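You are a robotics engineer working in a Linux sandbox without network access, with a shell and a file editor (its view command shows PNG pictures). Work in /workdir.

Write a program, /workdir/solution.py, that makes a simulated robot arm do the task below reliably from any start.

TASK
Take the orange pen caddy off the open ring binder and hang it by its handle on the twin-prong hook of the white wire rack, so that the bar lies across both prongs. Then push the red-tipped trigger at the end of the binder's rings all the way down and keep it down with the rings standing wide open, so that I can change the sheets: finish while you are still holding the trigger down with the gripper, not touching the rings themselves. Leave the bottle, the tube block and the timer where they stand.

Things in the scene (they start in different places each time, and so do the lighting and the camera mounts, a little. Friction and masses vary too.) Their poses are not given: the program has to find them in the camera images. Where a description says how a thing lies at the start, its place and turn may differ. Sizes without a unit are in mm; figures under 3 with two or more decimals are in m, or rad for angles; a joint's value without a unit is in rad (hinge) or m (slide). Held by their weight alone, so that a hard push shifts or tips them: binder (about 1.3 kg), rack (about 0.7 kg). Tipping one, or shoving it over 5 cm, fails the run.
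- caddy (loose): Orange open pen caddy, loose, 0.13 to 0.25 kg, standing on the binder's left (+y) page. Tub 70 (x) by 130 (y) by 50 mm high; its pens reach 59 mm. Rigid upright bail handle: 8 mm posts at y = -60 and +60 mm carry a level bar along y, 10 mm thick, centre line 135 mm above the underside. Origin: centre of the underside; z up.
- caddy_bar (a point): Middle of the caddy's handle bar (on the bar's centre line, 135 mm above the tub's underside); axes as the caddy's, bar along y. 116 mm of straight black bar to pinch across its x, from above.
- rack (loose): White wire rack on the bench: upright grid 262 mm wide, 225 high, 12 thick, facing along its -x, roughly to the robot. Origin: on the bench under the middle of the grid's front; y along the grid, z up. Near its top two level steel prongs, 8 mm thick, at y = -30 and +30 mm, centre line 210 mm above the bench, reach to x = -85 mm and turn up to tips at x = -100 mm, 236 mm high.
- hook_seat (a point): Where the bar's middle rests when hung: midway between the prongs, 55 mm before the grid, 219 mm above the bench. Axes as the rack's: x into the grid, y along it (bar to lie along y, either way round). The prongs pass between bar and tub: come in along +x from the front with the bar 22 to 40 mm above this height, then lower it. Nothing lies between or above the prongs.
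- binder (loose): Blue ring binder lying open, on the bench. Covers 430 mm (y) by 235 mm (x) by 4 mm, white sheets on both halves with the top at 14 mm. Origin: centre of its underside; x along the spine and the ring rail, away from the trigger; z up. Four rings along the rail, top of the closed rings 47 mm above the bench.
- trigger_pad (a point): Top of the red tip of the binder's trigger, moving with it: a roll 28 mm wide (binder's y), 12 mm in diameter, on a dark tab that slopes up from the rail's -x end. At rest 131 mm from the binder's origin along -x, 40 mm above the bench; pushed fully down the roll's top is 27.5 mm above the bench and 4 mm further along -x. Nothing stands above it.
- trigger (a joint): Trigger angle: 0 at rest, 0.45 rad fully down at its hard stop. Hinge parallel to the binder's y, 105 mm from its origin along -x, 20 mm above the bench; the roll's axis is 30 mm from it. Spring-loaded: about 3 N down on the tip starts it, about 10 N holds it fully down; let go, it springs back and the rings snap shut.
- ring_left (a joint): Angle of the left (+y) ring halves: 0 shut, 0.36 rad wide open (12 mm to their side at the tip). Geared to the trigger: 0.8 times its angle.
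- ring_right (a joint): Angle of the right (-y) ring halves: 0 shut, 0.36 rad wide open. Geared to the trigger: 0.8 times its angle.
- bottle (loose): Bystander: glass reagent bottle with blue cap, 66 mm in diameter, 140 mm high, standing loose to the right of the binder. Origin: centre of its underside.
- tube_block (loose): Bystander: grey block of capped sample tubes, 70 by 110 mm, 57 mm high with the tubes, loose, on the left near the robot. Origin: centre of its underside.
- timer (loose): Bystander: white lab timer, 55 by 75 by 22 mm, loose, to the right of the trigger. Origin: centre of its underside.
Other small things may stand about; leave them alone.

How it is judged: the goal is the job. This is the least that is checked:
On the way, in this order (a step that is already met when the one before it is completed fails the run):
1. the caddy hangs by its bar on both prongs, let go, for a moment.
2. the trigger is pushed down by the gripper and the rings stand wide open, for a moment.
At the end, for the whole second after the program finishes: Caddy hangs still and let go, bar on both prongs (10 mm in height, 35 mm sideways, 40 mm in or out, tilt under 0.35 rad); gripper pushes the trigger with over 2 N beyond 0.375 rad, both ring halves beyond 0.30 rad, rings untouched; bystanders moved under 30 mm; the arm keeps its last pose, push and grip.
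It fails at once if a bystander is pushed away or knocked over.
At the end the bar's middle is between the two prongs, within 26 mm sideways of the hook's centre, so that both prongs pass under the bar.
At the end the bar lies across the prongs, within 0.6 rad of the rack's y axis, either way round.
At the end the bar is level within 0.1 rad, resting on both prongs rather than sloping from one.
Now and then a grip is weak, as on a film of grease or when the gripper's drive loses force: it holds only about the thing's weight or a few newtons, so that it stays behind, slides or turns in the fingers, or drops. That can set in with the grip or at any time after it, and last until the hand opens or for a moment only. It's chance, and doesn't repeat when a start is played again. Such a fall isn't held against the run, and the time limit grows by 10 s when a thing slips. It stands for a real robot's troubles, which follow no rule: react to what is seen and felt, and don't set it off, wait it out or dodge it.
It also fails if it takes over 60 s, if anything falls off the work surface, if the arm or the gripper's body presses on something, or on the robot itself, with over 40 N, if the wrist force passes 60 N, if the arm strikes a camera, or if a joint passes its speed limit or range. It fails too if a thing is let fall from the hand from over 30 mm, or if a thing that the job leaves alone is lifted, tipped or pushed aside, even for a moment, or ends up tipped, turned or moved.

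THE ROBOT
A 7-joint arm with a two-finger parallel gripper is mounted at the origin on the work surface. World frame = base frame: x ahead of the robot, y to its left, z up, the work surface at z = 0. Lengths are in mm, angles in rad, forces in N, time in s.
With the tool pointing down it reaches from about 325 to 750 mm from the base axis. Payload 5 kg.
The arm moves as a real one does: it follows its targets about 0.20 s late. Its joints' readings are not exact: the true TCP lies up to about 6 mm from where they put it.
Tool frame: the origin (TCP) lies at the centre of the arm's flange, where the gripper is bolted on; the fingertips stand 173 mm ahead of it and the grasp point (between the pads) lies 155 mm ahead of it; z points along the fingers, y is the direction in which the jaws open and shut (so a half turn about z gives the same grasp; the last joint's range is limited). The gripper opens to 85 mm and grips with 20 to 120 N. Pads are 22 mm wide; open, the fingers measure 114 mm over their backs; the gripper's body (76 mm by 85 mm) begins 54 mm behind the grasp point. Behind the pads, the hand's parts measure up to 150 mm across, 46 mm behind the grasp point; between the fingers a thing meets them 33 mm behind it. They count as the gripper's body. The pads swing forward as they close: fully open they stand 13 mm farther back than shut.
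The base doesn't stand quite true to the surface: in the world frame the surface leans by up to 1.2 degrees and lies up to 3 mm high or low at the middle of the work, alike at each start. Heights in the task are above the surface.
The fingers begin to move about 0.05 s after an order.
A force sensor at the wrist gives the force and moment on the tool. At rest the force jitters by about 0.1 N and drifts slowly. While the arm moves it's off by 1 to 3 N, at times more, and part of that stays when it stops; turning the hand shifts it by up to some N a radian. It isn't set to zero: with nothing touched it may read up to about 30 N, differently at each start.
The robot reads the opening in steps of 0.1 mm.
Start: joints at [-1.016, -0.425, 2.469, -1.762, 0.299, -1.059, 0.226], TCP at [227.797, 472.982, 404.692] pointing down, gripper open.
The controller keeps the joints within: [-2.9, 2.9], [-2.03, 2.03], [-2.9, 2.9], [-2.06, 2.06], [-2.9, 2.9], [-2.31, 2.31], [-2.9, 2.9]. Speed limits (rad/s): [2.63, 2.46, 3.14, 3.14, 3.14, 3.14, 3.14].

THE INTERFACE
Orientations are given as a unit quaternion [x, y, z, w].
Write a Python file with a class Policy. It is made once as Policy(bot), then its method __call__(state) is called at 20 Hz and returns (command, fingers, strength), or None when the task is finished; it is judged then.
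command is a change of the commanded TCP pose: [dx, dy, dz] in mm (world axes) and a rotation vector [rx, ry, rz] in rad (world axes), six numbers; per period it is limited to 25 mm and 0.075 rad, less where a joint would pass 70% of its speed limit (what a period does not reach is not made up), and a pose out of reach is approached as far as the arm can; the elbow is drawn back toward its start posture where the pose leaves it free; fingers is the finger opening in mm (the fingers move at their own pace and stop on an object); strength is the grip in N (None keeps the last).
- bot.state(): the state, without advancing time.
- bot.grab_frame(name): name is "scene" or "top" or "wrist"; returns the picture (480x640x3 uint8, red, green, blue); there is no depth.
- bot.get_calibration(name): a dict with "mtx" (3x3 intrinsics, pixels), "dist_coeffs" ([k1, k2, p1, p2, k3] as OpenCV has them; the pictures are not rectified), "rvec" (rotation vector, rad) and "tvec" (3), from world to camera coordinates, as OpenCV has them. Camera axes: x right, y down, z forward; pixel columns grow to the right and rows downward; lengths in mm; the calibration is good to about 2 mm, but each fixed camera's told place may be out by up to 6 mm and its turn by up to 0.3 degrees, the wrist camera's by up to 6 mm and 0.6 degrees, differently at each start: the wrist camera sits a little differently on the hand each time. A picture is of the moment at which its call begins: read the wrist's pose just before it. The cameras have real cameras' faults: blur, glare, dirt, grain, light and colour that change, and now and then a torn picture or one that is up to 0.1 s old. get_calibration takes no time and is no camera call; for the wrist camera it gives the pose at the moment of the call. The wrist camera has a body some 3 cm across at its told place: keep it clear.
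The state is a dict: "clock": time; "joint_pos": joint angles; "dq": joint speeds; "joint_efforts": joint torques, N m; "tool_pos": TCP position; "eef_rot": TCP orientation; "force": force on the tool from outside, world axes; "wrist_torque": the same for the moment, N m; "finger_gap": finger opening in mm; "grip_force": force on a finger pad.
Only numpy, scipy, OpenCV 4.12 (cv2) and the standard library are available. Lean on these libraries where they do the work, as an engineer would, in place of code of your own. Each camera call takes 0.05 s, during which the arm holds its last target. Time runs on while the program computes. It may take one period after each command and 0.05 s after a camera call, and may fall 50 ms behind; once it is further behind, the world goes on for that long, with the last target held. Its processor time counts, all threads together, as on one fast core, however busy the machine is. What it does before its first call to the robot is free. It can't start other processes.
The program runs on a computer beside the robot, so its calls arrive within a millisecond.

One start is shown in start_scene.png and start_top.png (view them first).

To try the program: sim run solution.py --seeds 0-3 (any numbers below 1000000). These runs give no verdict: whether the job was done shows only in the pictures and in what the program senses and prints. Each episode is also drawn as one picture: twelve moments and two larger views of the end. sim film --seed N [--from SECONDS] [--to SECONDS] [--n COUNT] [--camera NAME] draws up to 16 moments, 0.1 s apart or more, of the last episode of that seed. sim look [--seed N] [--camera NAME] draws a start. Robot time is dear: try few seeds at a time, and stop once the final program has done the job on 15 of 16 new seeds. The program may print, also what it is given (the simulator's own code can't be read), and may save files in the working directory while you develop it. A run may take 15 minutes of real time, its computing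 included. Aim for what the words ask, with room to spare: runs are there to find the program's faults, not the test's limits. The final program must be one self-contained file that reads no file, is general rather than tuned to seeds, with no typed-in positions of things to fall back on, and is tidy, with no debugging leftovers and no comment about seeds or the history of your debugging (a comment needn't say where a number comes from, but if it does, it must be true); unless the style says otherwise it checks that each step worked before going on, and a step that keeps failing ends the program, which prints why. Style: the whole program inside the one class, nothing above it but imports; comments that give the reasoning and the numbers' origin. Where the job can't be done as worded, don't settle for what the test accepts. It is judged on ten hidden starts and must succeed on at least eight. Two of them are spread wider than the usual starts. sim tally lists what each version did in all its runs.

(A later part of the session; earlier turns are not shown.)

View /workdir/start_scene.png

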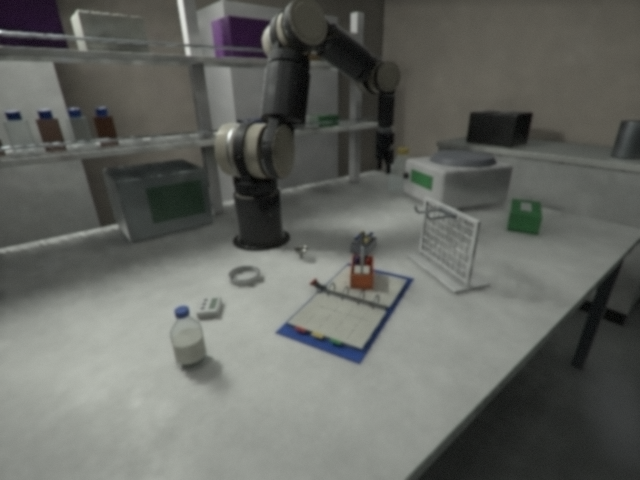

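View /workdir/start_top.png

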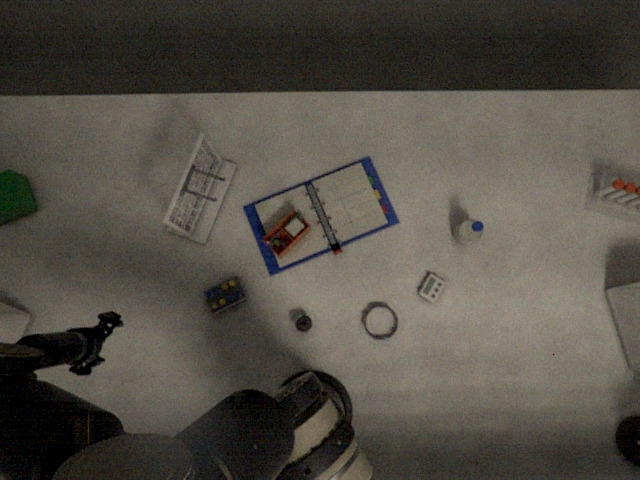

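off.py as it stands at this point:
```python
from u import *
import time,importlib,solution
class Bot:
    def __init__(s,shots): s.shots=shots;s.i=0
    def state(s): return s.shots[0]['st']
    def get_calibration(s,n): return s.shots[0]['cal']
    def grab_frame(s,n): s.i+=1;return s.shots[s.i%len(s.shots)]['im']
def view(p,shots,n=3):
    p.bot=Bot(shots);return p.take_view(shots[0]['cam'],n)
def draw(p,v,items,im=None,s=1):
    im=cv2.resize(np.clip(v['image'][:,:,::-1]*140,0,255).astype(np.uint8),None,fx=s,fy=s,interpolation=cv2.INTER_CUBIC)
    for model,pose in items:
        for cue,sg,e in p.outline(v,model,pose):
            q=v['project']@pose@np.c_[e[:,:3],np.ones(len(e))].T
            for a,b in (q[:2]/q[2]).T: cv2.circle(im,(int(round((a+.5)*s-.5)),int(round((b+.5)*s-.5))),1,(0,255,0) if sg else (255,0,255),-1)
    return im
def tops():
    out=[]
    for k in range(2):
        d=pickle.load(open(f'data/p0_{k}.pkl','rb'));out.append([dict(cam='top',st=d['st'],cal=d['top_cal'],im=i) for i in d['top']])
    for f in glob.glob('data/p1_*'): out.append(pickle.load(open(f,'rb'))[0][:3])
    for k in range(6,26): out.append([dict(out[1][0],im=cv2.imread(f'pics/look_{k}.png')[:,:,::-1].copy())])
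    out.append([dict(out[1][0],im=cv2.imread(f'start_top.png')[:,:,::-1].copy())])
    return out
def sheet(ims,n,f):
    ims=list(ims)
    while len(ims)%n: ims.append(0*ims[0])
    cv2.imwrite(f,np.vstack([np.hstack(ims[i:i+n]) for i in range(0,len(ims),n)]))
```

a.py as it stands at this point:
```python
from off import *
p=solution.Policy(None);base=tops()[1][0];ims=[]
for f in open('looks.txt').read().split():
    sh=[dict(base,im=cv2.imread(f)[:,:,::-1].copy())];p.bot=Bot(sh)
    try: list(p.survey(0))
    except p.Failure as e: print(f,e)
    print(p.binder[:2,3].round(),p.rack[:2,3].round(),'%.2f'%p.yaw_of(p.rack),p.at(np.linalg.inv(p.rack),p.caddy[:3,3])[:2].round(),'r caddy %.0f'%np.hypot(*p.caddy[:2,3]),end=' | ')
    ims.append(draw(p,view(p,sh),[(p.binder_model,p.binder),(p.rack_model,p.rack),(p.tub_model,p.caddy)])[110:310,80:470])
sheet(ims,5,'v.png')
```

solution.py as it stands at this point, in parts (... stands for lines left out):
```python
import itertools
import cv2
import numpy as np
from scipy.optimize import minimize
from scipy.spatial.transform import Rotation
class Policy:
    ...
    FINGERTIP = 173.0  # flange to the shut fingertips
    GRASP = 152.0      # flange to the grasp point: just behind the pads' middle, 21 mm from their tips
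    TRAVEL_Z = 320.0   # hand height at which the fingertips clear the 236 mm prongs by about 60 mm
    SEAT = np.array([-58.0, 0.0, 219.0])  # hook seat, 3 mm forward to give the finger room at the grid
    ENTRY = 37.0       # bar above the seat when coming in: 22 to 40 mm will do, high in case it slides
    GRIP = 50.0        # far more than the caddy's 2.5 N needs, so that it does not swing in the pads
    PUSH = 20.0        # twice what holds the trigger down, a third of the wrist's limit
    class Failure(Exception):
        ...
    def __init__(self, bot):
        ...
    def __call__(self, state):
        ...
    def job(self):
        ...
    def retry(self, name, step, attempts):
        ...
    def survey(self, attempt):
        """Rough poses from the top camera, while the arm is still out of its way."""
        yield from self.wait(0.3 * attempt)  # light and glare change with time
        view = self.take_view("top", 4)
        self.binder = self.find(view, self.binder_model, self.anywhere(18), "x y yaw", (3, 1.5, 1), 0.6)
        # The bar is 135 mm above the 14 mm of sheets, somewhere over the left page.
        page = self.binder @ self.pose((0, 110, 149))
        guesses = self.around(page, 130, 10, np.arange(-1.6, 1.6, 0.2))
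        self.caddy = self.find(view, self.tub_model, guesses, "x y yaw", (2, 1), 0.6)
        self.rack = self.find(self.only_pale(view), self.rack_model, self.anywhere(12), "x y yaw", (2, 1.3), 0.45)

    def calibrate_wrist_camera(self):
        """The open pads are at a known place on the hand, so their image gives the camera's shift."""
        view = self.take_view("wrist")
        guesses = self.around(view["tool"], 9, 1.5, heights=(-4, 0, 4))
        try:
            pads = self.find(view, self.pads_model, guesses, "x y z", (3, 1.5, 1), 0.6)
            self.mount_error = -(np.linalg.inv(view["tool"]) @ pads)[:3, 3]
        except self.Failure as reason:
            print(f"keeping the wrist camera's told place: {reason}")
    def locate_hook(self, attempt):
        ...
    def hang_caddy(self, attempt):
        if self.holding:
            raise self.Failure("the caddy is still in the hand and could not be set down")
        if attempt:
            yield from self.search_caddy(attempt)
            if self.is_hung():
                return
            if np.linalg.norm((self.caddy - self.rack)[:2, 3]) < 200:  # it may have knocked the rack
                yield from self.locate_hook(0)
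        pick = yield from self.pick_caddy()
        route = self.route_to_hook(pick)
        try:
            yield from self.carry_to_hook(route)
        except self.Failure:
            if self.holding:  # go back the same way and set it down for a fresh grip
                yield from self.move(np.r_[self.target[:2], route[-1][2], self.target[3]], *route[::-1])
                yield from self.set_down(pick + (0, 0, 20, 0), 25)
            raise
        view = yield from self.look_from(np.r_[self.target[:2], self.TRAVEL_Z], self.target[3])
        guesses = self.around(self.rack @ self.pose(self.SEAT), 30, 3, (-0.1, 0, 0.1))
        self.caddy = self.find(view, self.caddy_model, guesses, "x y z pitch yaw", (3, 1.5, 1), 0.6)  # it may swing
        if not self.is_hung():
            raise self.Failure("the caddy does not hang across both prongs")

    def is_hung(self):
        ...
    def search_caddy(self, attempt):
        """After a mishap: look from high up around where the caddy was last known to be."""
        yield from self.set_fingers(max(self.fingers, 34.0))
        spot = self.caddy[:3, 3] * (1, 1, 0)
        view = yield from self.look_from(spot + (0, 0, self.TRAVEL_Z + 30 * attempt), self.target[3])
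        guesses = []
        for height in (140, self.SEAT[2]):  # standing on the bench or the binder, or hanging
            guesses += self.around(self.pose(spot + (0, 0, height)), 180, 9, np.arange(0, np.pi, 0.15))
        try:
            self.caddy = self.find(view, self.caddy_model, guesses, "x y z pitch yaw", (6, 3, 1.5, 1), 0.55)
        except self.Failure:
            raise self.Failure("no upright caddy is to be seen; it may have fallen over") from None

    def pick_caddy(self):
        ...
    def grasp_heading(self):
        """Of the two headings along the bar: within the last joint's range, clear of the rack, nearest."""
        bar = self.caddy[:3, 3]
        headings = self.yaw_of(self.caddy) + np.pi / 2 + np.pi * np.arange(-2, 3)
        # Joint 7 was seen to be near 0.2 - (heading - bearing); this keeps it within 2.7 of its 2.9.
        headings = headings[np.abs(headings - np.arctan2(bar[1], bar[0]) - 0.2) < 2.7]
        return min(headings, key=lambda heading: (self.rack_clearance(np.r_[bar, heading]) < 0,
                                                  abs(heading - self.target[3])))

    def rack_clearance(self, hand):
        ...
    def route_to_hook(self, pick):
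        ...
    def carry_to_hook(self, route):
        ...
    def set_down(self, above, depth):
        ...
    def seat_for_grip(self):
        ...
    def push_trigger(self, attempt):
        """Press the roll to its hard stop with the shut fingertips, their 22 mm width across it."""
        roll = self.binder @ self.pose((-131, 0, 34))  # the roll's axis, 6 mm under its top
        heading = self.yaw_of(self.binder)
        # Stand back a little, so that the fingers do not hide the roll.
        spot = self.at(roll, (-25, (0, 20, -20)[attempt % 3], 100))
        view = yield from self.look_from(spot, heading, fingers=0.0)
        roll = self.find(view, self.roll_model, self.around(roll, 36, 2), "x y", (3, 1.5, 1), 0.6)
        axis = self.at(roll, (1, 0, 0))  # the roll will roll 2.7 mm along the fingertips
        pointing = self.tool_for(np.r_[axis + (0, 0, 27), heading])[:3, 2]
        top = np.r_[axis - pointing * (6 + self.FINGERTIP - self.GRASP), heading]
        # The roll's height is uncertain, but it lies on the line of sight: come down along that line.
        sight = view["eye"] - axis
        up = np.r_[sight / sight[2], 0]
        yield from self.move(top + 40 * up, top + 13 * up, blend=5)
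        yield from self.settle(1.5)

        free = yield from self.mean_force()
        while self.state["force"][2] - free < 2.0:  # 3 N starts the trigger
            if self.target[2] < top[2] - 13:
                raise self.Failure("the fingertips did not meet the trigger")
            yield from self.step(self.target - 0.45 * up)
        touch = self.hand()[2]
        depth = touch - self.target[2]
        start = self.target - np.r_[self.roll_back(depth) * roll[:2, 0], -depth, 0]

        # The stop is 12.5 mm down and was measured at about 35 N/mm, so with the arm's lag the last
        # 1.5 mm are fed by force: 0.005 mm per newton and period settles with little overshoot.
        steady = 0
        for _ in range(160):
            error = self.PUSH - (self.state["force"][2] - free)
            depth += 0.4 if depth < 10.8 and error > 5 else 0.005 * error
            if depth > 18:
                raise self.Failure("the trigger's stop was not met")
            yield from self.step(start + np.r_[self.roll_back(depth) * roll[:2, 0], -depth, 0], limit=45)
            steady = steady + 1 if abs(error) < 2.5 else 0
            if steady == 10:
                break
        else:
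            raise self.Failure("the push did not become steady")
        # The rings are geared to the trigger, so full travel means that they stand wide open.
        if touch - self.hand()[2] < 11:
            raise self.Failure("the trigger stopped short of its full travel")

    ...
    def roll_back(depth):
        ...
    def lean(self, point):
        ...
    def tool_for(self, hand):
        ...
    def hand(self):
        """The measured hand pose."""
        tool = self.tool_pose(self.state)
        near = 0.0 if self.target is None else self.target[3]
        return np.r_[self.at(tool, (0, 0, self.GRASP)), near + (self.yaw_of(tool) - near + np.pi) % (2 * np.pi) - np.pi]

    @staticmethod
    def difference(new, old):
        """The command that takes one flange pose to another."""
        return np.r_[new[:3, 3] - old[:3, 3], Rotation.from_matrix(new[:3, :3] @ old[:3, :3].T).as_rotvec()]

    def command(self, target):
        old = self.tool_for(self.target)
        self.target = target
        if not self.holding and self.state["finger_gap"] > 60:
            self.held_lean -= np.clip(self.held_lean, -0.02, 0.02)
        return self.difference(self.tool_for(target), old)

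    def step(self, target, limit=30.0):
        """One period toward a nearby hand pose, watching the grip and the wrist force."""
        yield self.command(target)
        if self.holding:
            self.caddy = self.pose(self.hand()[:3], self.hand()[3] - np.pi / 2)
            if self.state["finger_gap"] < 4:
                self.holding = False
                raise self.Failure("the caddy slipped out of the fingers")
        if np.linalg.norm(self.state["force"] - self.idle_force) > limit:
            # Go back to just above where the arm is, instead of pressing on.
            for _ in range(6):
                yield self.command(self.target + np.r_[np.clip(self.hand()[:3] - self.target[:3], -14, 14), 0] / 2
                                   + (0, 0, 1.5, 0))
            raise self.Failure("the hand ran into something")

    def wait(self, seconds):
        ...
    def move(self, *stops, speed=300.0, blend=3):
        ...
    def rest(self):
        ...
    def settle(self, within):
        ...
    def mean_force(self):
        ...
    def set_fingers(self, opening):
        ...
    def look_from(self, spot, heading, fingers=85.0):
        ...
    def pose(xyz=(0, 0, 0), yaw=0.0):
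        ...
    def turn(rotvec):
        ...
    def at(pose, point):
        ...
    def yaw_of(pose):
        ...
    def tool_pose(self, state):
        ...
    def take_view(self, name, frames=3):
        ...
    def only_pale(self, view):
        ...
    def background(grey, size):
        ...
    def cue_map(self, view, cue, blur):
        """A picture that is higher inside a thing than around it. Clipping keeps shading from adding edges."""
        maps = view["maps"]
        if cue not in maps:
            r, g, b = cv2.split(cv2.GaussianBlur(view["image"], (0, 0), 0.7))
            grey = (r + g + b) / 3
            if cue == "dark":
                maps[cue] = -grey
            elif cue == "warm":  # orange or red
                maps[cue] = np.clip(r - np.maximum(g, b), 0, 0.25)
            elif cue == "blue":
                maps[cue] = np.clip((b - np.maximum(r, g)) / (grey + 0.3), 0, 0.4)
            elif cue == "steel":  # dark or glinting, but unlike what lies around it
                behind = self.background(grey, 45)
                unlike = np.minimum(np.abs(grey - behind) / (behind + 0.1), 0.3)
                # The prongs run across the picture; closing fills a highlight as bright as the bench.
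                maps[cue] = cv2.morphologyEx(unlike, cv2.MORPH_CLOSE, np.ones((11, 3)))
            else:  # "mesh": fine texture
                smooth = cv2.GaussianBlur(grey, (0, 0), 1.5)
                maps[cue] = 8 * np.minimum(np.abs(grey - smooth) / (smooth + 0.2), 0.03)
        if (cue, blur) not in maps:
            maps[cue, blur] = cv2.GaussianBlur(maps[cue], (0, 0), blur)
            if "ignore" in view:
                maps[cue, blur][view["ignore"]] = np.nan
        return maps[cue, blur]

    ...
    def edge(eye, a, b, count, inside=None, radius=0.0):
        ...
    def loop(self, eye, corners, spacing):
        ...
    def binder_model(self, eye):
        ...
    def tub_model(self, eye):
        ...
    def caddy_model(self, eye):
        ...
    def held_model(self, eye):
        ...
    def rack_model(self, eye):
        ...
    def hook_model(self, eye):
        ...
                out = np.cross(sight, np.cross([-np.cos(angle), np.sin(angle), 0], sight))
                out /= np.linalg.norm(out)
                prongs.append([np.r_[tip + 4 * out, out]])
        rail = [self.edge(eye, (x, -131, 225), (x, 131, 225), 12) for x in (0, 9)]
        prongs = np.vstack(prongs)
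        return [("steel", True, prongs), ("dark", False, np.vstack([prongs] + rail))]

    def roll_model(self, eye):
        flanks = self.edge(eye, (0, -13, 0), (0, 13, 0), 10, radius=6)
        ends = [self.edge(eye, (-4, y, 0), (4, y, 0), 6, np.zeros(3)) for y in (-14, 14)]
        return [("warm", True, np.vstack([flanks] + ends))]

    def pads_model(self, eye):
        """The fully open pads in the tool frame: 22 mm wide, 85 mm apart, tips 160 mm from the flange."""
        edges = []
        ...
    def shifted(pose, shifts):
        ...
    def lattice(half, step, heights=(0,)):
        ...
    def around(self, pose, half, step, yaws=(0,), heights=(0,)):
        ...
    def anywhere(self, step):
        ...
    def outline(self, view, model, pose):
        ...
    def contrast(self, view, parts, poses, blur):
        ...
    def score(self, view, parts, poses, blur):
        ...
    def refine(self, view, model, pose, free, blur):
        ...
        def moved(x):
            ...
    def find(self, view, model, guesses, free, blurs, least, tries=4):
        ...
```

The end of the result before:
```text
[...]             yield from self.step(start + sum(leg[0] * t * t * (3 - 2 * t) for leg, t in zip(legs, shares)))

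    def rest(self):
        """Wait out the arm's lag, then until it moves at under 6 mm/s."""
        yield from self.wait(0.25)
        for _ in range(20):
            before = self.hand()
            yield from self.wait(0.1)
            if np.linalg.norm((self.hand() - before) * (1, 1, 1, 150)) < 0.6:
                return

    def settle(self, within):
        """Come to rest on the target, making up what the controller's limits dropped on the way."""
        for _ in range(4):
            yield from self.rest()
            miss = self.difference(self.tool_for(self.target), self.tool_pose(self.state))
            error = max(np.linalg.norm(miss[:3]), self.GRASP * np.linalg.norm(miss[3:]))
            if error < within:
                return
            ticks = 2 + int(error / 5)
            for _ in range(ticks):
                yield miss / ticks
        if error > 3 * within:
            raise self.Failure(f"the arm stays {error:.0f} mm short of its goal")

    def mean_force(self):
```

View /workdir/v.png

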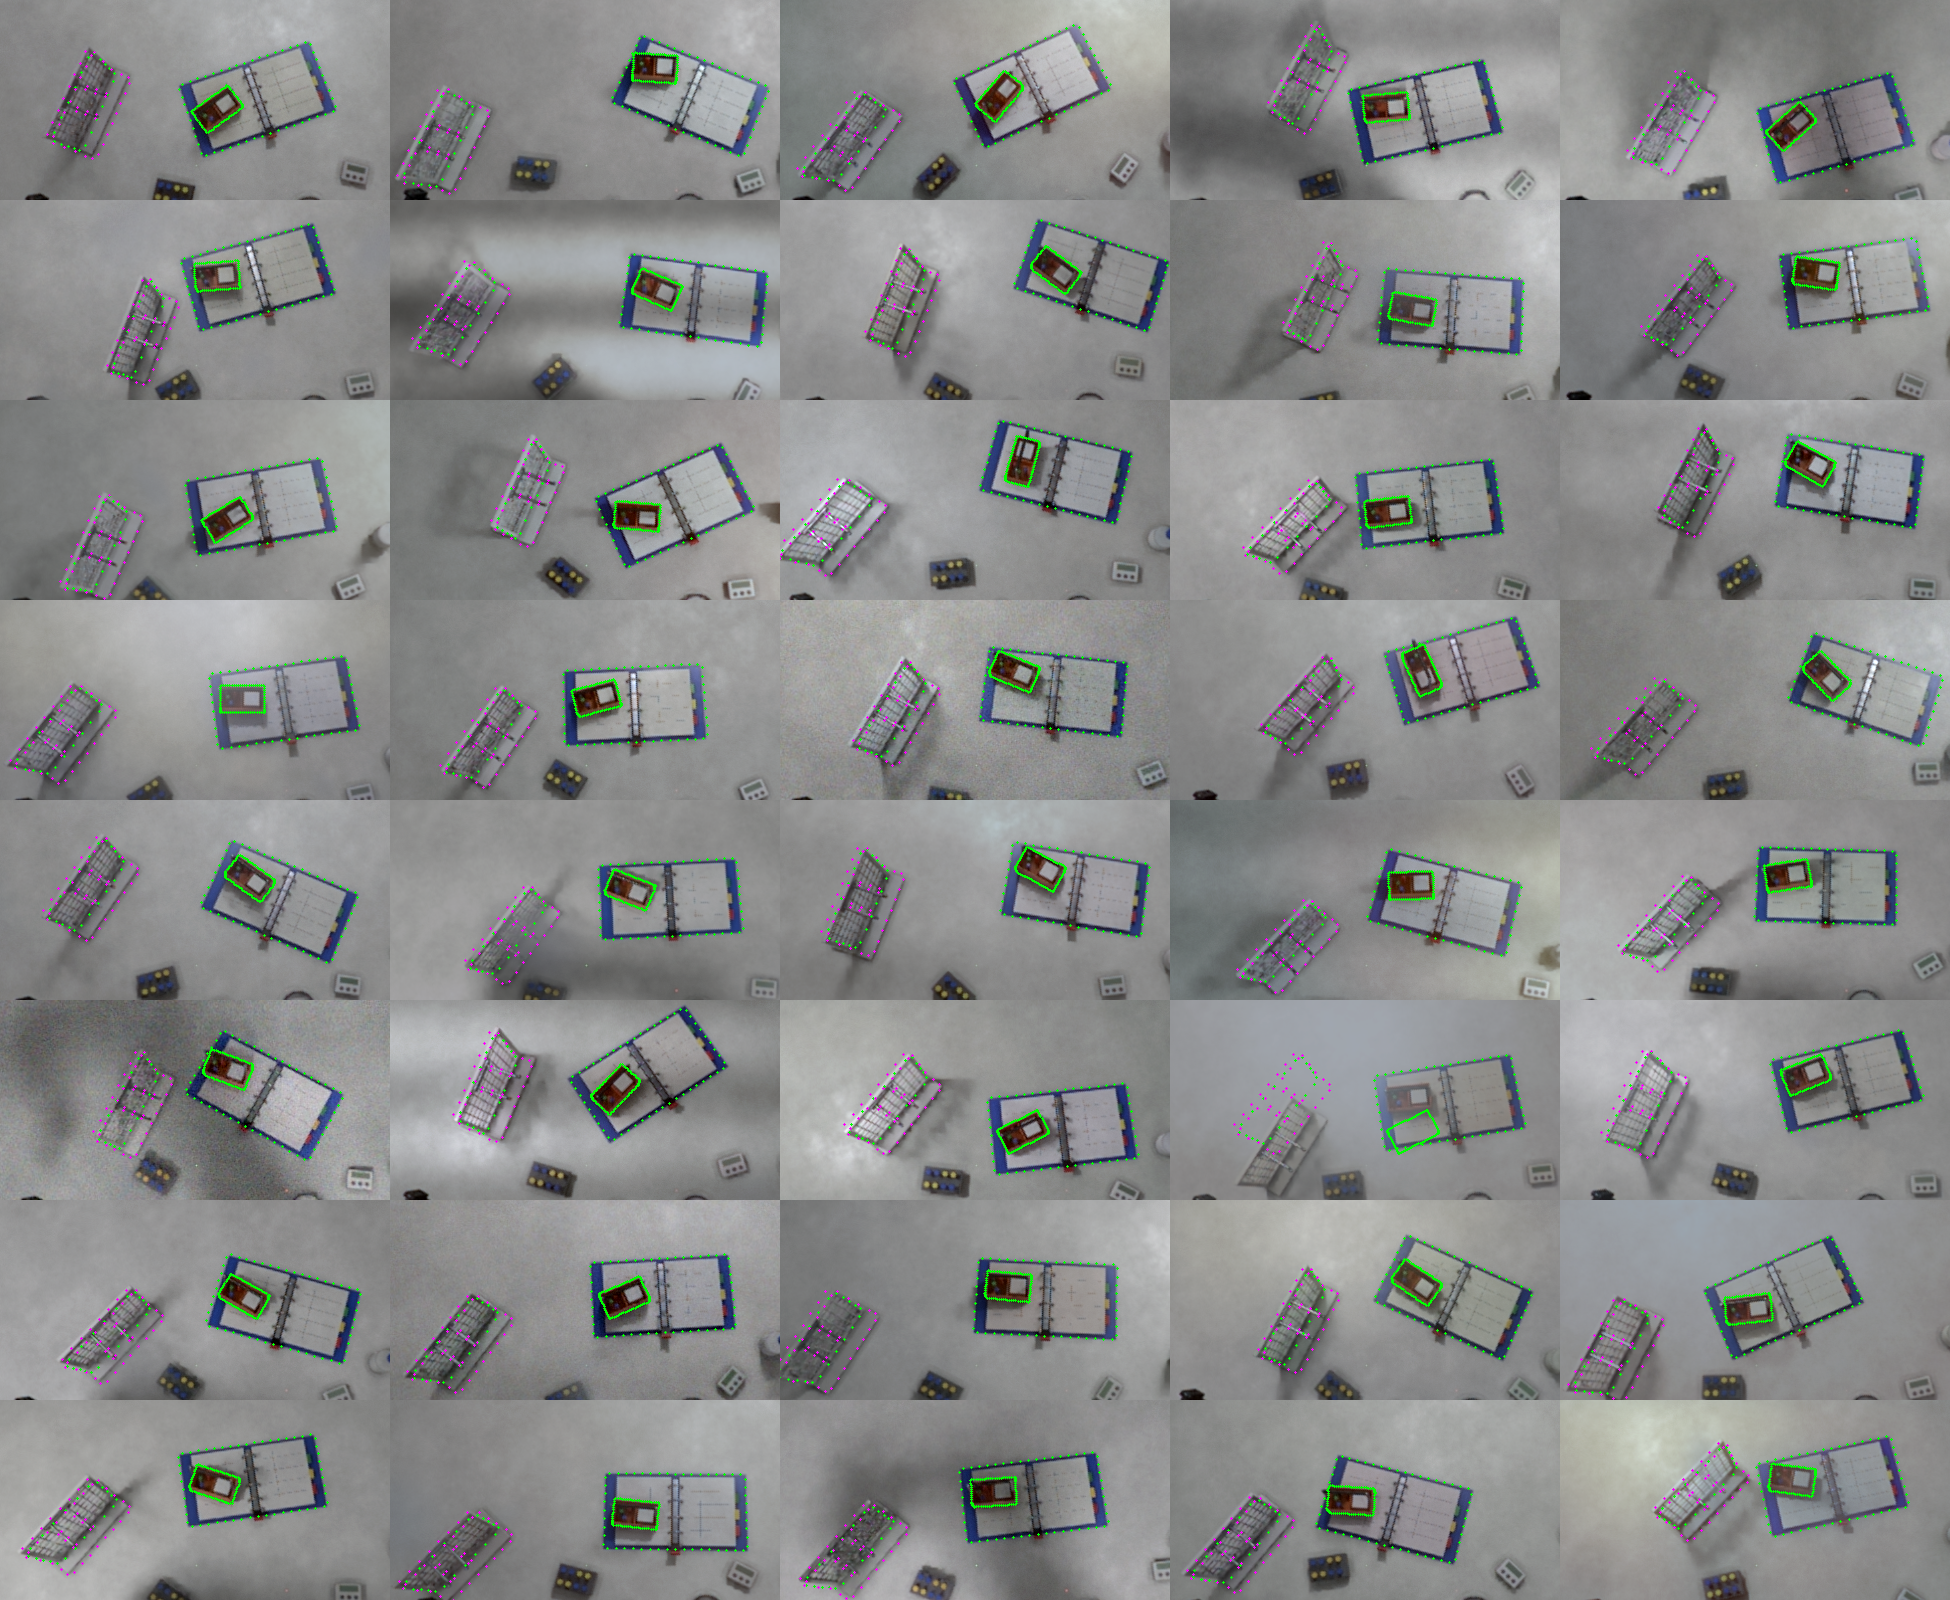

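```bash
cd /workdir; python3 - <<'E'
s=open('solution.py').read()
def rep(a,b):
    global s
    assert s.count(a)==1,(s.count(a),a); s=s.replace(a,b)
rep('''            elif cue == "warm":  # orange or red
                maps[cue] = np.clip(r - np.maximum(g, b), 0, 0.25)''','''            elif cue == "warm":  # orange or red; a little below zero, as bluish glare lowers it all
                maps[cue] = np.clip(r - np.maximum(g, b), -0.05, 0.25)''')
rep('''        # The bar is 135 mm above the 14 mm of sheets, somewhere over the left page.
        page = self.binder @ self.pose((0, 110, 149))
        guesses = self.around(page, 130, 10, np.arange(-1.6, 1.6, 0.2))
        self.caddy = self.find(view, self.tub_model, guesses, "x y yaw", (2, 1), 0.6)
        self.rack = self.find(self.only_pale(view), self.rack_model, self.anywhere(12), "x y yaw", (2, 1.3), 0.45)
''','''        self.rack = self.find(self.only_pale(view), self.rack_model, self.anywhere(12), "x y yaw", (2, 1.3), 0.45)
        guesses = self.around(self.left_page(), 130, 10, np.arange(-1.6, 1.6, 0.2))
        try:
            self.caddy = self.find(view, self.tub_model, guesses, "x y yaw", (2, 1), 0.6)
        except self.Failure as reason:
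            print(f"leaving it to the wrist camera to find the caddy: {reason}")

    def left_page(self):
        """The middle of the left page, at the height of a bar 135 mm above its 14 mm of sheets."""
        return self.binder @ self.pose((0, 110, 149))
''')
rep("        if attempt:\n            yield from self.search","        if attempt or self.caddy is None:\n            yield from self.search")
rep('''"""After a mishap: look from high up around where the caddy was last known to be."""''','''"""Look from high up around where the caddy was last known to be, or else over the left page."""''')
rep("spot = self.caddy[:3, 3] * (1, 1, 0)\n","spot = (self.left_page() if self.caddy is None else self.caddy)[:3, 3] * (1, 1, 0)\n")
rep("self.TRAVEL_Z + 30 * attempt)","self.TRAVEL_Z + 20 + 20 * attempt)")
rep("within the last joint's range, clear of the rack, nearest.","one in the last joint's range, clear of the rack, nearest.")
rep("# Joint 7 was seen to be near 0.2 - (heading - bearing); this keeps it within 2.7 of its 2.9.","# Joint 7 comes to about 0.2 - (heading - bearing); this keeps it under 2.7, its limit being 2.9.")
rep('''        return np.r_[self.at(tool, (0, 0, self.GRASP)), near + (self.yaw_of(tool) - near + np.pi) % (2 * np.pi) - np.pi]''','''        heading = near + (self.yaw_of(tool) - near + np.pi) % (2 * np.pi) - np.pi
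        return np.r_[self.at(tool, (0, 0, self.GRASP)), heading]''')
rep('''    def command(self, target):
''','''    def command(self, target):
        """Make this the target. A lean kept for the caddy fades out once the hand is open and clear."""
''')
rep('''                yield self.command(self.target + np.r_[np.clip(self.hand()[:3] - self.target[:3], -14, 14), 0] / 2
                                   + (0, 0, 1.5, 0))
''','''                back = np.clip((self.hand()[:3] - self.target[:3]) / 2, -7, 7) + (0, 0, 1.5)
                yield self.command(self.target + np.r_[back, 0])
''')
open('solution.py','w').write(s)
E
cat > a.py <<'E'
from off import *
p=solution.Policy(None);base=tops()[1][0];w=[]
seen=lambda v,m,q:(p.contrast(v,p.outline(v,m,q),q[None],1)>.02).mean()
for f in open('looks.txt').read().split():
    sh=[dict(base,im=cv2.imread(f)[:,:,::-1].copy())];p.bot=Bot(sh);p.caddy=None;list(p.survey(0))
    if p.caddy is not None: w.append(seen(view(p,sh),p.tub_model,p.caddy))
    if '54' in f: print(p.caddy,p.rack[:2,3])
print(np.sort(w)[:5],len(w))
for f in sorted(glob.glob('data/r_*')):
    if '26450' in f or '48286' in f: continue
    sh,log,fits=pickle.load(open(f,'rb'));o=[]
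    for j,m,q,sn in fits:
        if m in('caddy_model','roll_model') and sn>.6:
            p.mount_error=sh[j]['mount'];v=view(p,sh[j-2:j+1]);M=getattr(p,m);q2=p.find(v,M,p.around(q,36,3),'x y z yaw' if m[0]=='c' else 'x y',(3,1.5,1),0);o.append('%s %s %.2f'%(m[0],(q2-q)[:3,3].round(1),seen(v,M,q2)))
    print(*o[:4])
E
OMP_NUM_THREADS=1 python3 a.py; awk 'length>120' solution.py
```

```text
[[  1.    -0.07   0.   609.54]
 [  0.07   1.     0.   -24.45]
 [  0.     0.     1.   149.  ]
 [  0.     0.     0.     1.  ]] [446.2  323.91]
[0.81 0.85 0.85 0.91 0.93] 40
c [-0.1  0.2  0.4] 0.93 c [-0.   0.1  0.2] 0.85 r [0. 0. 0.] 0.81
c [0.1 0.2 0.4] 0.91 c [0.  0.1 0.2] 0.91 c [-0.  -0.1  0.4] 0.92 c [-0.2  0.1  0.4] 0.91
c [-0.1  0.1  0.3] 0.92 c [-0.3  0.2  1.2] 0.95 c [-0.2  0.2  0.8] 0.95 c [ 0.1 -0.1 -0.4] 0.87
c [ 0.1 -0.1 -0.1] 0.92 c [ 0.1 -0.2 -0.2] 0.85 r [-0. -0.  0.] 1.00
c [0.1 0.1 0.2] 0.96 c [0.  0.2 0.6] 0.97 c [0.  0.1 0.2] 0.96 c [-0.   0.  -0.4] 0.89
c [0.  0.3 0.2] 0.89 c [-0.2  0.1  1.4] 0.83 r [-1.2 -3.   0. ] 0.81
c [0.1 0.1 0.3] 0.94 c [-0.   0.   0.3] 0.86 r [-0.9 -2.5  0. ] 0.81
c [0.2 0.2 0.4] 0.94 c [-0.1  0.   0.6] 0.74 r [-0.  0.  0.] 0.81
c [0.1 0.2 0.2] 0.96 c [ 0. -0. -0.] 0.86 r [0. 0. 0.] 0.81
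c [-0.1  0.2  0.5] 0.95 c [-0.3  0.4  0.9] 0.98 c [-0.   0.1  0.4] 0.96 c [0.  0.  0.1] 0.87
c [-0.   0.4  0.4] 0.92 c [-0.4  0.2  1.2] 0.93 c [ 0. -0. -0.] 0.94 c [-0.   0.   0.2] 0.93
```

```bash
cd /workdir; python3 - <<'E'
s=open('solution.py').read()
s=s.replace('''    def roll_model(self, eye):
''','''    def roll_model(self, eye):
        """The trigger's roll. In pictures its red reaches 1 mm beyond each end."""
''').replace("for y in (-14, 14)]","for y in (-15, 15)]")
open('solution.py','w').write(s)
E
OMP_NUM_THREADS=1 python3 a.py | grep -o 'r \[.*'; sim run solution.py --seeds 1000-1003
```

```text
r [ 0.3 -1.4  0. ] 1.00
r [-0.1 -0.1  0. ] 1.00
r [-0.6 -1.5  0. ] 1.00
r [-0.4 -1.3  0. ] 1.00
r [-0.9 -1.2  0. ] 1.00
r [-0.2 -1.   0. ] 1.00
seed 1000: ran (32.52 s, 0.72 s of it while the program computed)
  peaks (forces smoothed over 0.04 s; joint_speed as a share of its limit): {'wrist_N': 19.28, 'joint_speed': 0.52}
  printed:
    Done: the caddy hangs on the rack and the trigger is held down.
seed 1001: ran (33.82 s, 0.62 s of it while the program computed)
  peaks (forces smoothed over 0.04 s; joint_speed as a share of its limit): {'wrist_N': 21.07, 'joint_speed': 0.53}
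  printed:
    Done: the caddy hangs on the rack and the trigger is held down.
seed 1002: ran (32.27 s, 0.82 s of it while the program computed)
  peaks (forces smoothed over 0.04 s; joint_speed as a share of its limit): {'wrist_N': 19.75, 'joint_speed': 0.48}
  printed:
    Done: the caddy hangs on the rack and the trigger is held down.
seed 1003: ran (33.79 s, 0.69 s of it while the program computed)
  peaks (forces smoothed over 0.04 s; joint_speed as a share of its limit): {'wrist_N': 21.12, 'joint_speed': 0.48}
  printed:
    Done: the caddy hangs on the rack and the trigger is held down.
seed 1000 drawn, picture: /workdir/pics/film_23_1000.png
seed 1001 drawn, picture: /workdir/pics/film_23_1001.png
seed 1002 drawn, picture: /workdir/pics/film_23_1002.png
seed 1003 drawn, picture: /workdir/pics/film_23_1003.png
4 run
```

```bash
cd /workdir; sim run solution.py --seeds 1004-1007; cat > ends.py <<'E'
import cv2,glob,sys,numpy as np
ims=[]
for s in range(int(sys.argv[1]),int(sys.argv[2])+1):
    im=cv2.imread(sorted(glob.glob(f'pics/film_*_{s}.png'))[-1])
    t=np.hstack([cv2.resize(im[675:],(800,300),interpolation=cv2.INTER_AREA),cv2.resize(im[490:640,1000:1200],(400,300),interpolation=cv2.INTER_CUBIC)[:,60:]])
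    cv2.putText(t,str(s),(5,290),0,.7,(0,255,255),2);ims.append(t)
cv2.imwrite('v.png',np.vstack([np.hstack(ims[i:i+2]) for i in range(0,len(ims),2)]))
E
python3 ends.py 1000 1007
```

View /workdir/v.png

```text
seed 1004: ran (34.53 s, 1.12 s of it while the program computed)
  peaks (forces smoothed over 0.04 s; joint_speed as a share of its limit): {'wrist_N': 26.94, 'joint_speed': 0.53}
  printed:
    Done: the caddy hangs on the rack and the trigger is held down.
seed 1005: ran (33.85 s, 0.8 s of it while the program computed)
  peaks (forces smoothed over 0.04 s; joint_speed as a share of its limit): {'wrist_N': 26.69, 'joint_speed': 0.53}
  printed:
    Done: the caddy hangs on the rack and the trigger is held down.
seed 1006: ran (32.64 s, 1.09 s of it while the program computed)
  peaks (forces smoothed over 0.04 s; joint_speed as a share of its limit): {'wrist_N': 20.89, 'joint_speed': 0.51}
  printed:
    Done: the caddy hangs on the rack and the trigger is held down.
seed 1007: ran (33.17 s, 1.12 s of it while the program computed)
  peaks (forces smoothed over 0.04 s; joint_speed as a share of its limit): {'wrist_N': 20.24, 'joint_speed': 0.48}
  printed:
    Done: the caddy hangs on the rack and the trigger is held down.
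seed 1004 drawn, picture: /workdir/pics/film_27_1004.png
seed 1005 drawn, picture: /workdir/pics/film_27_1005.png
seed 1006 drawn, picture: /workdir/pics/film_27_1006.png
seed 1007 drawn, picture: /workdir/pics/film_27_1007.png
4 run
```

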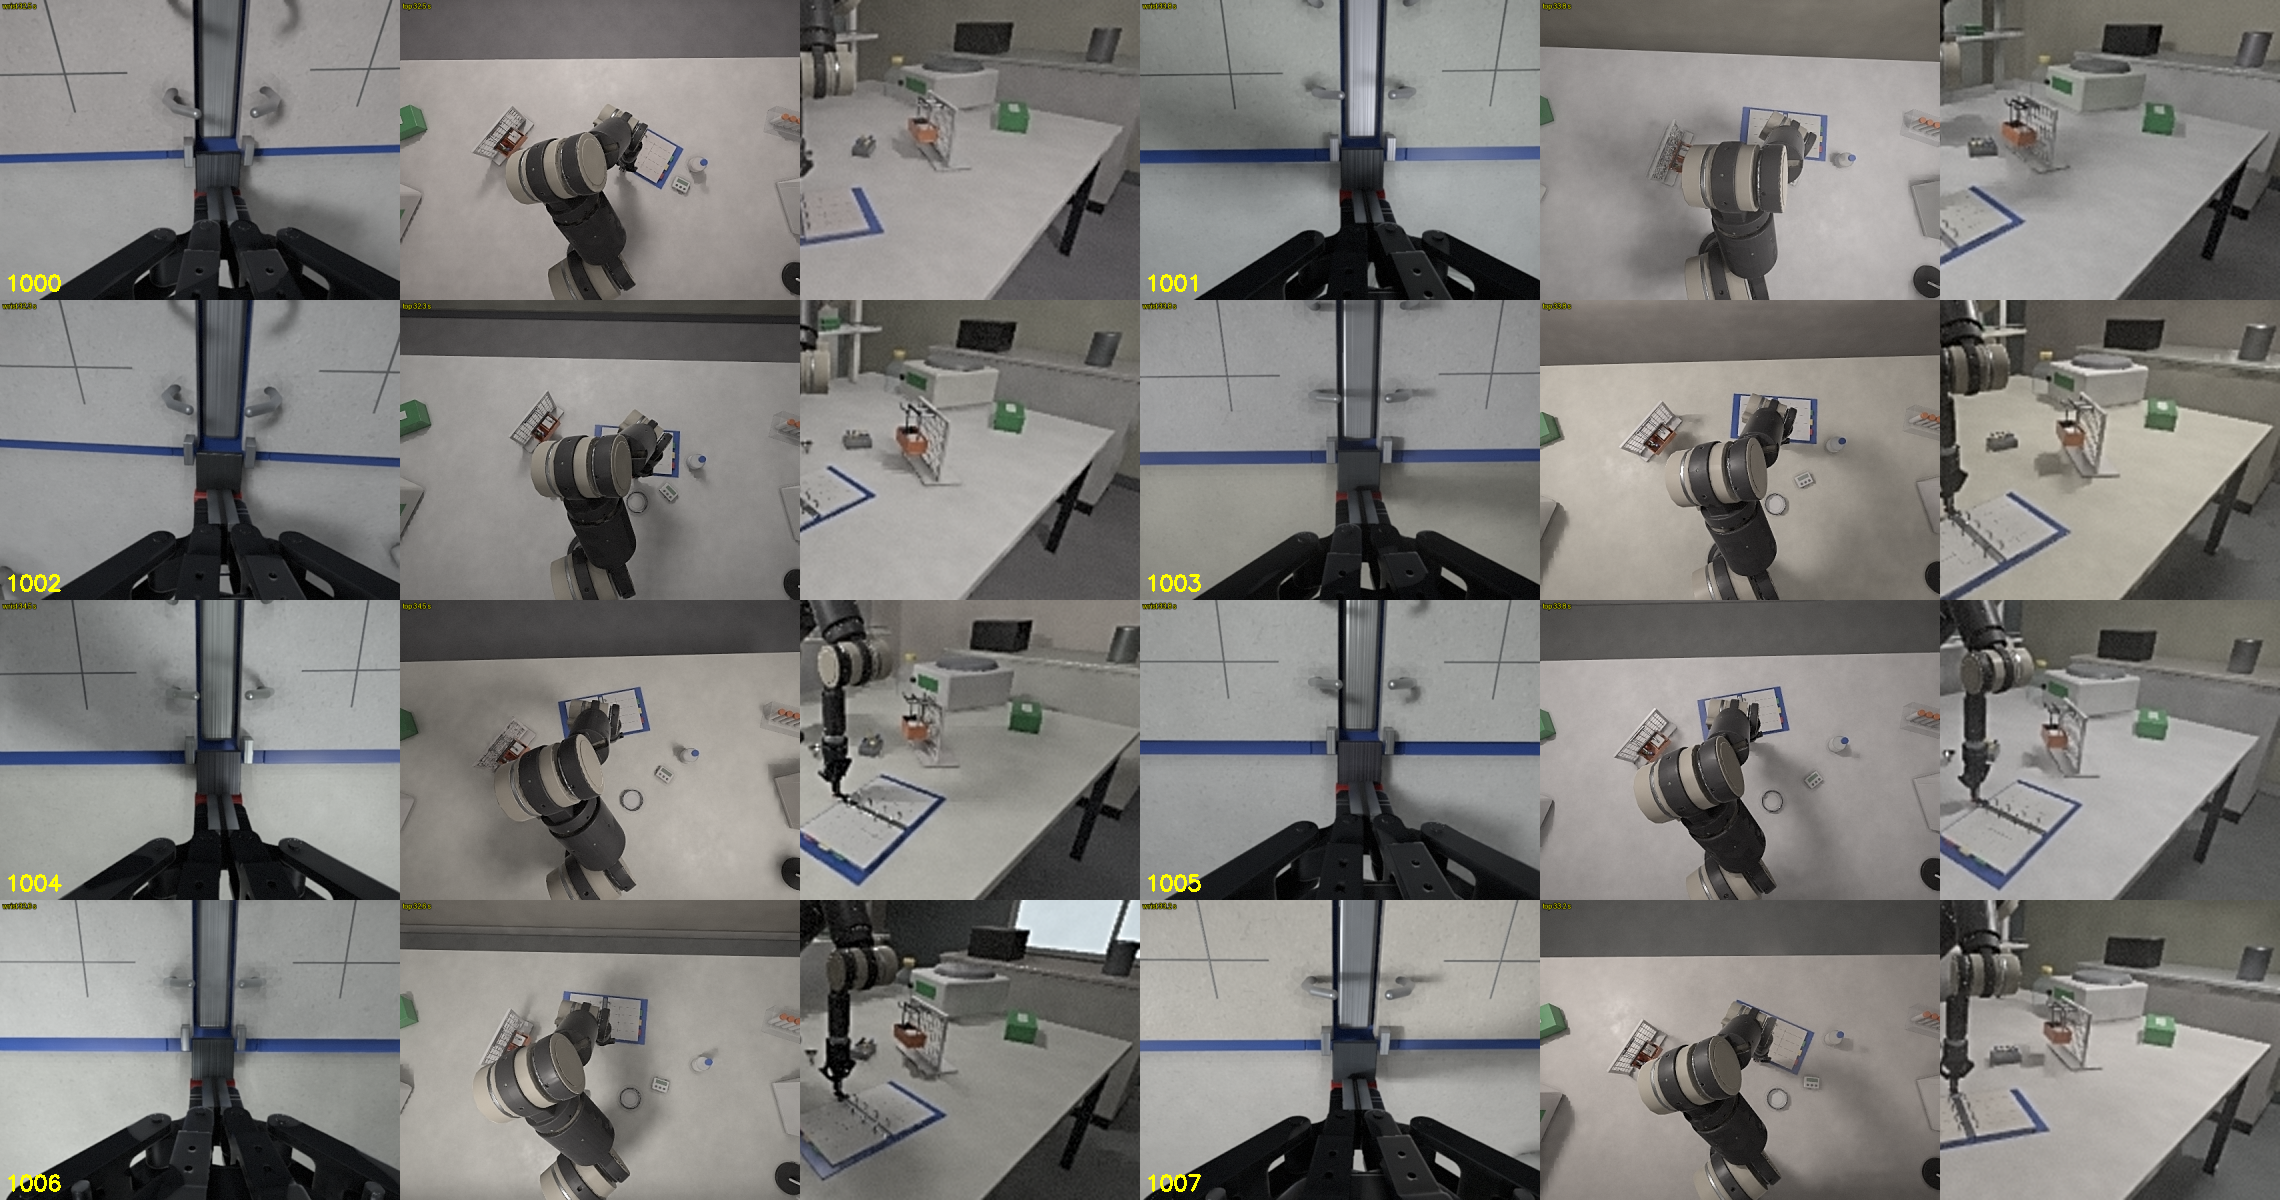

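```bash
cd /workdir; for s in 512 527 528 503; do sim run solution.py --seeds $s | grep -v "^1 run"; done; sim run solution.py --seeds 1008-1011; sed -i 's/range(int(sys.argv\[1\]),int(sys.argv\[2\])+1)/sys.argv[1:]/' ends.py; python3 ends.py 512 527 528 503 1008 1009 1010 1011; sim tally
```

View /workdir/v.png

```text
seed 512: ran (38.13 s, 0.78 s of it while the program computed)
  peaks (forces smoothed over 0.04 s; joint_speed as a share of its limit): {'wrist_N': 26.4, 'joint_speed': 0.47}
  printed:
    Done: the caddy hangs on the rack and the trigger is held down.
seed 512 drawn, picture: /workdir/pics/film_28_512.png
seed 527: ran (31.57 s, 0.52 s of it while the program computed)
  peaks (forces smoothed over 0.04 s; joint_speed as a share of its limit): {'wrist_N': 23.89, 'joint_speed': 0.52}
  printed:
    Done: the caddy hangs on the rack and the trigger is held down.
seed 527 drawn, picture: /workdir/pics/film_29_527.png
seed 528: ran (32.89 s, 0.79 s of it while the program computed)
  peaks (forces smoothed over 0.04 s; joint_speed as a share of its limit): {'wrist_N': 20.89, 'joint_speed': 0.48}
  printed:
    Done: the caddy hangs on the rack and the trigger is held down.
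seed 528 drawn, picture: /workdir/pics/film_30_528.png
seed 503: ran (30.14 s, 0.69 s of it while the program computed)
  peaks (forces smoothed over 0.04 s; joint_speed as a share of its limit): {'wrist_N': 19.96, 'joint_speed': 0.5}
  printed:
    Done: the caddy hangs on the rack and the trigger is held down.
seed 503 drawn, picture: /workdir/pics/film_31_503.png
seed 1008: ran (32.4 s, 0.6 s of it while the program computed)
  peaks (forces smoothed over 0.04 s; joint_speed as a share of its limit): {'wrist_N': 20.16, 'joint_speed': 0.51}
  printed:
    Done: the caddy hangs on the rack and the trigger is held down.
seed 1009: ran (31.45 s, 0.65 s of it while the program computed)
  peaks (forces smoothed over 0.04 s; joint_speed as a share of its limit): {'wrist_N': 21.61, 'joint_speed': 0.44}
  printed:
    Done: the caddy hangs on the rack and the trigger is held down.
seed 1010: ran (32.09 s, 0.74 s of it while the program computed)
  peaks (forces smoothed over 0.04 s; joint_speed as a share of its limit): {'wrist_N': 21.15, 'joint_speed': 0.48}
  printed:
    Done: the caddy hangs on the rack and the trigger is held down.
seed 1011: ran (33.15 s, 0.6 s of it while the program computed)
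  peaks (forces smoothed over 0.04 s; joint_speed as a share of its limit): {'wrist_N': 21.33, 'joint_speed': 0.54}
  printed:
    Done: the caddy hangs on the rack and the trigger is held down.
seed 1008 drawn, picture: /workdir/pics/film_35_1008.png
seed 1009 drawn, picture: /workdir/pics/film_35_1009.png
seed 1010 drawn, picture: /workdir/pics/film_35_1010.png
seed 1011 drawn, picture: /workdir/pics/film_35_1011.png
4 run
version 1, probe0.py: 2 runs, on seeds 0-1; peak wrist force 0 N, highest fall 0 mm, largest shift of a thing to be left alone 0 mm
version 2, probe1.py: 3 runs, on seeds 2-4; peak wrist force 7 N, highest fall 0 mm, largest shift of a thing to be left alone 0 mm
version 3, dev.py: 2 runs, on seeds 0-1; peak wrist force 55 N, highest fall 1 mm, largest shift of a thing to be left alone 0 mm
version 4, dev.py: 4 runs, on seeds 5-8; peak wrist force 28 N, highest fall 59 mm, largest shift of a thing to be left alone 41 mm
version 5, dev.py: 4 runs, on seeds 7,9,15-16; peak wrist force 35 N, highest fall 0 mm, largest shift of a thing to be left alone 0 mm
version 6, dev.py: 1 runs, on seeds 10; peak wrist force 19 N, highest fall 35 mm, largest shift of a thing to be left alone 0 mm
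version 7, dev.py: 1 runs, on seeds 11; peak wrist force 23 N, highest fall 89 mm, largest shift of a thing to be left alone 0 mm
version 8, dev.py: 1 runs, on seeds 12; peak wrist force 26 N, highest fall 15 mm, largest shift of a thing to be left alone 0 mm
version 9, dev.py: 1 runs, on seeds 13; peak wrist force 20 N, highest fall 0 mm, largest shift of a thing to be left alone 0 mm
version 10, solution.py as it stands: 16 runs, on seeds 503,512,527-528,1000-1011; peak wrist force 27 N, highest fall 0 mm, largest shift of a thing to be left alone 0 mm
```

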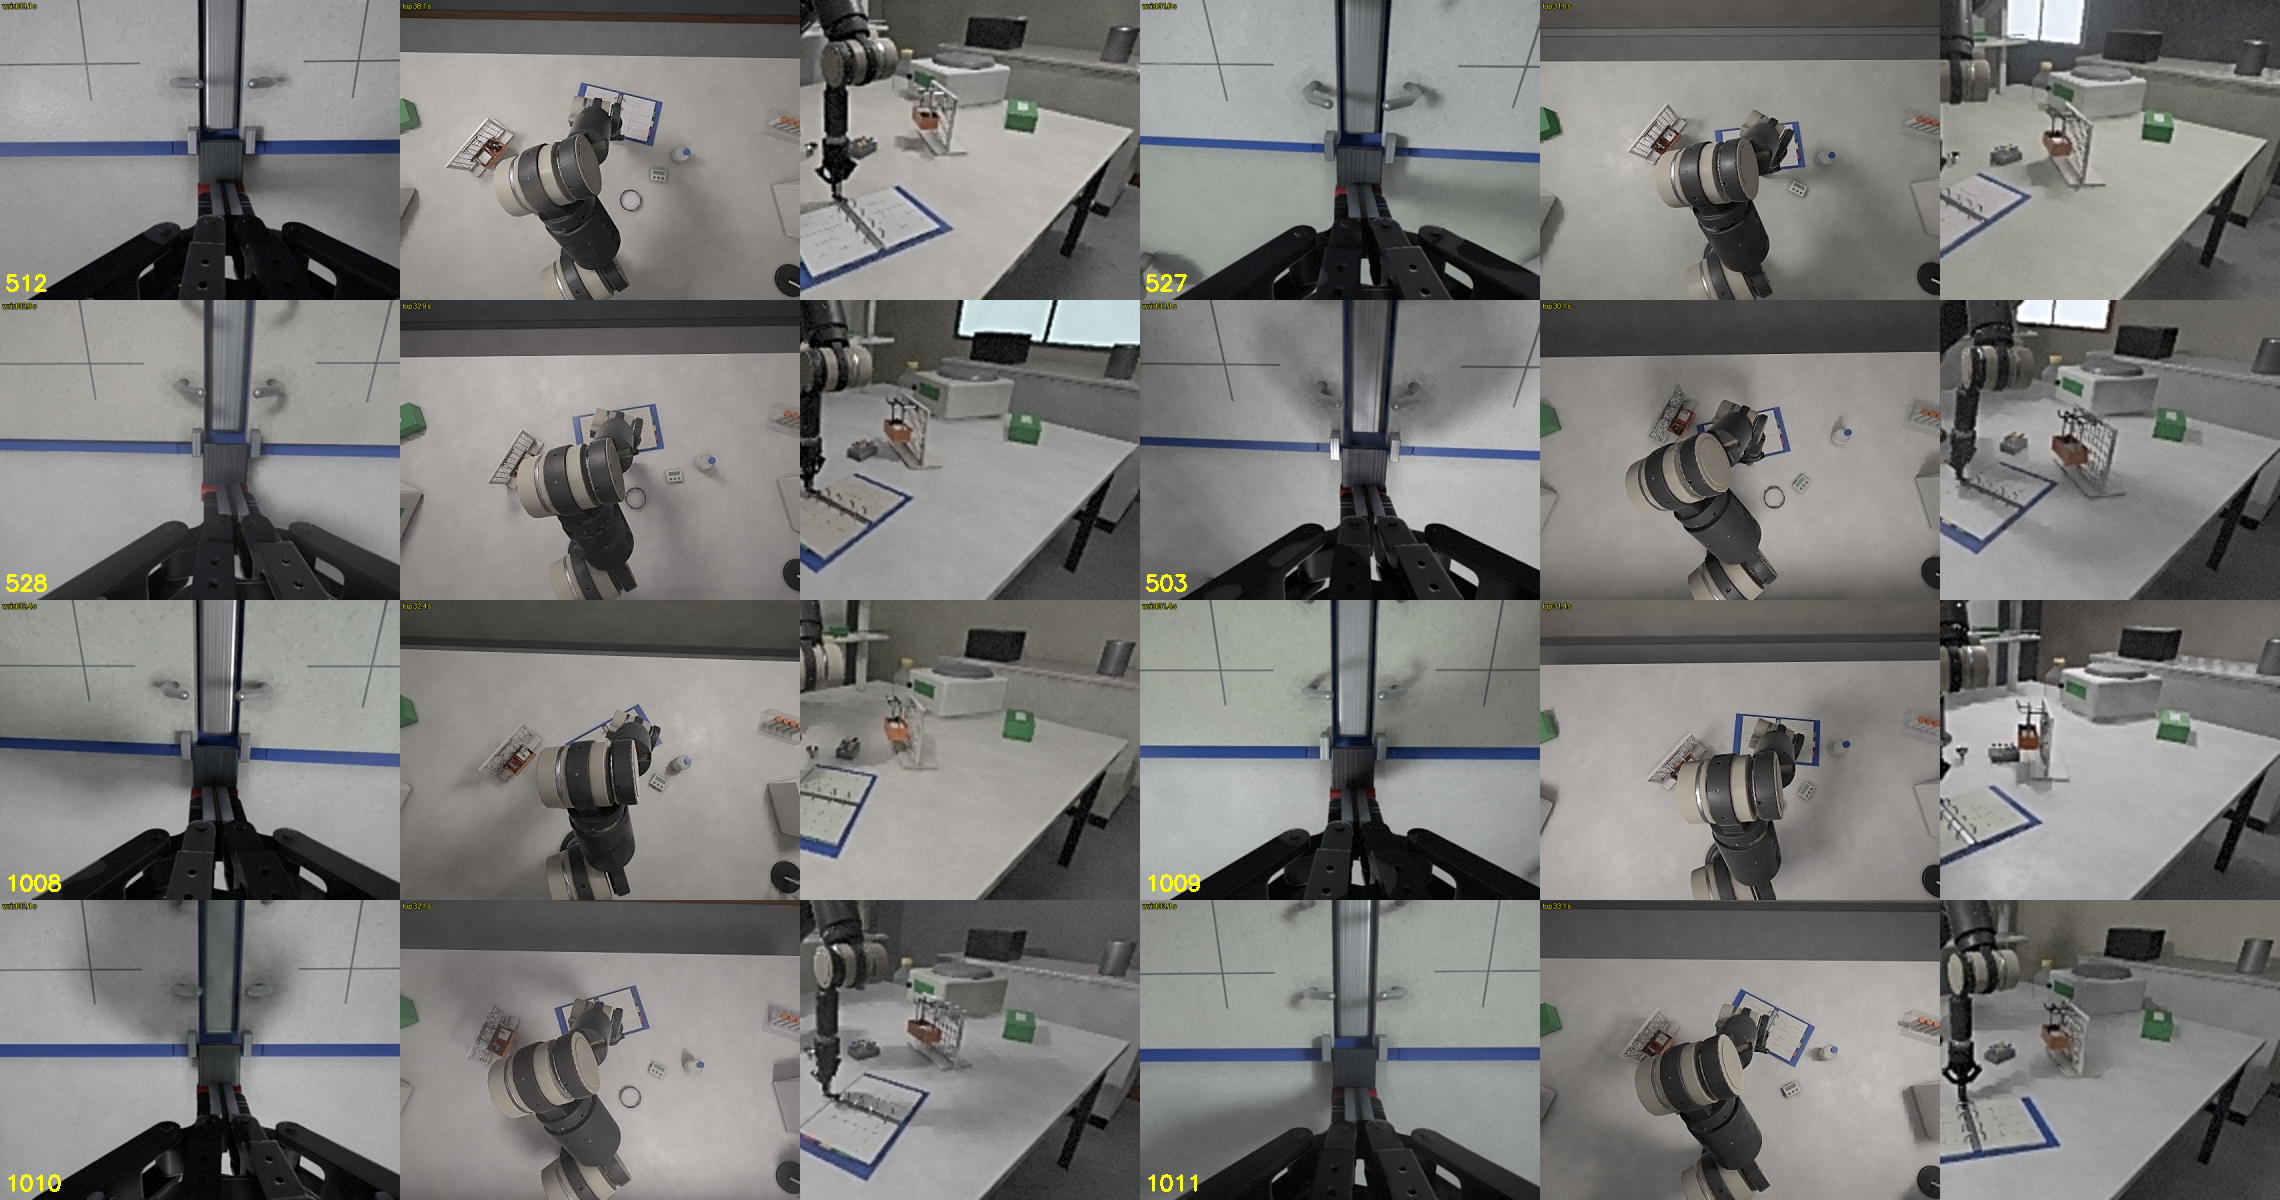

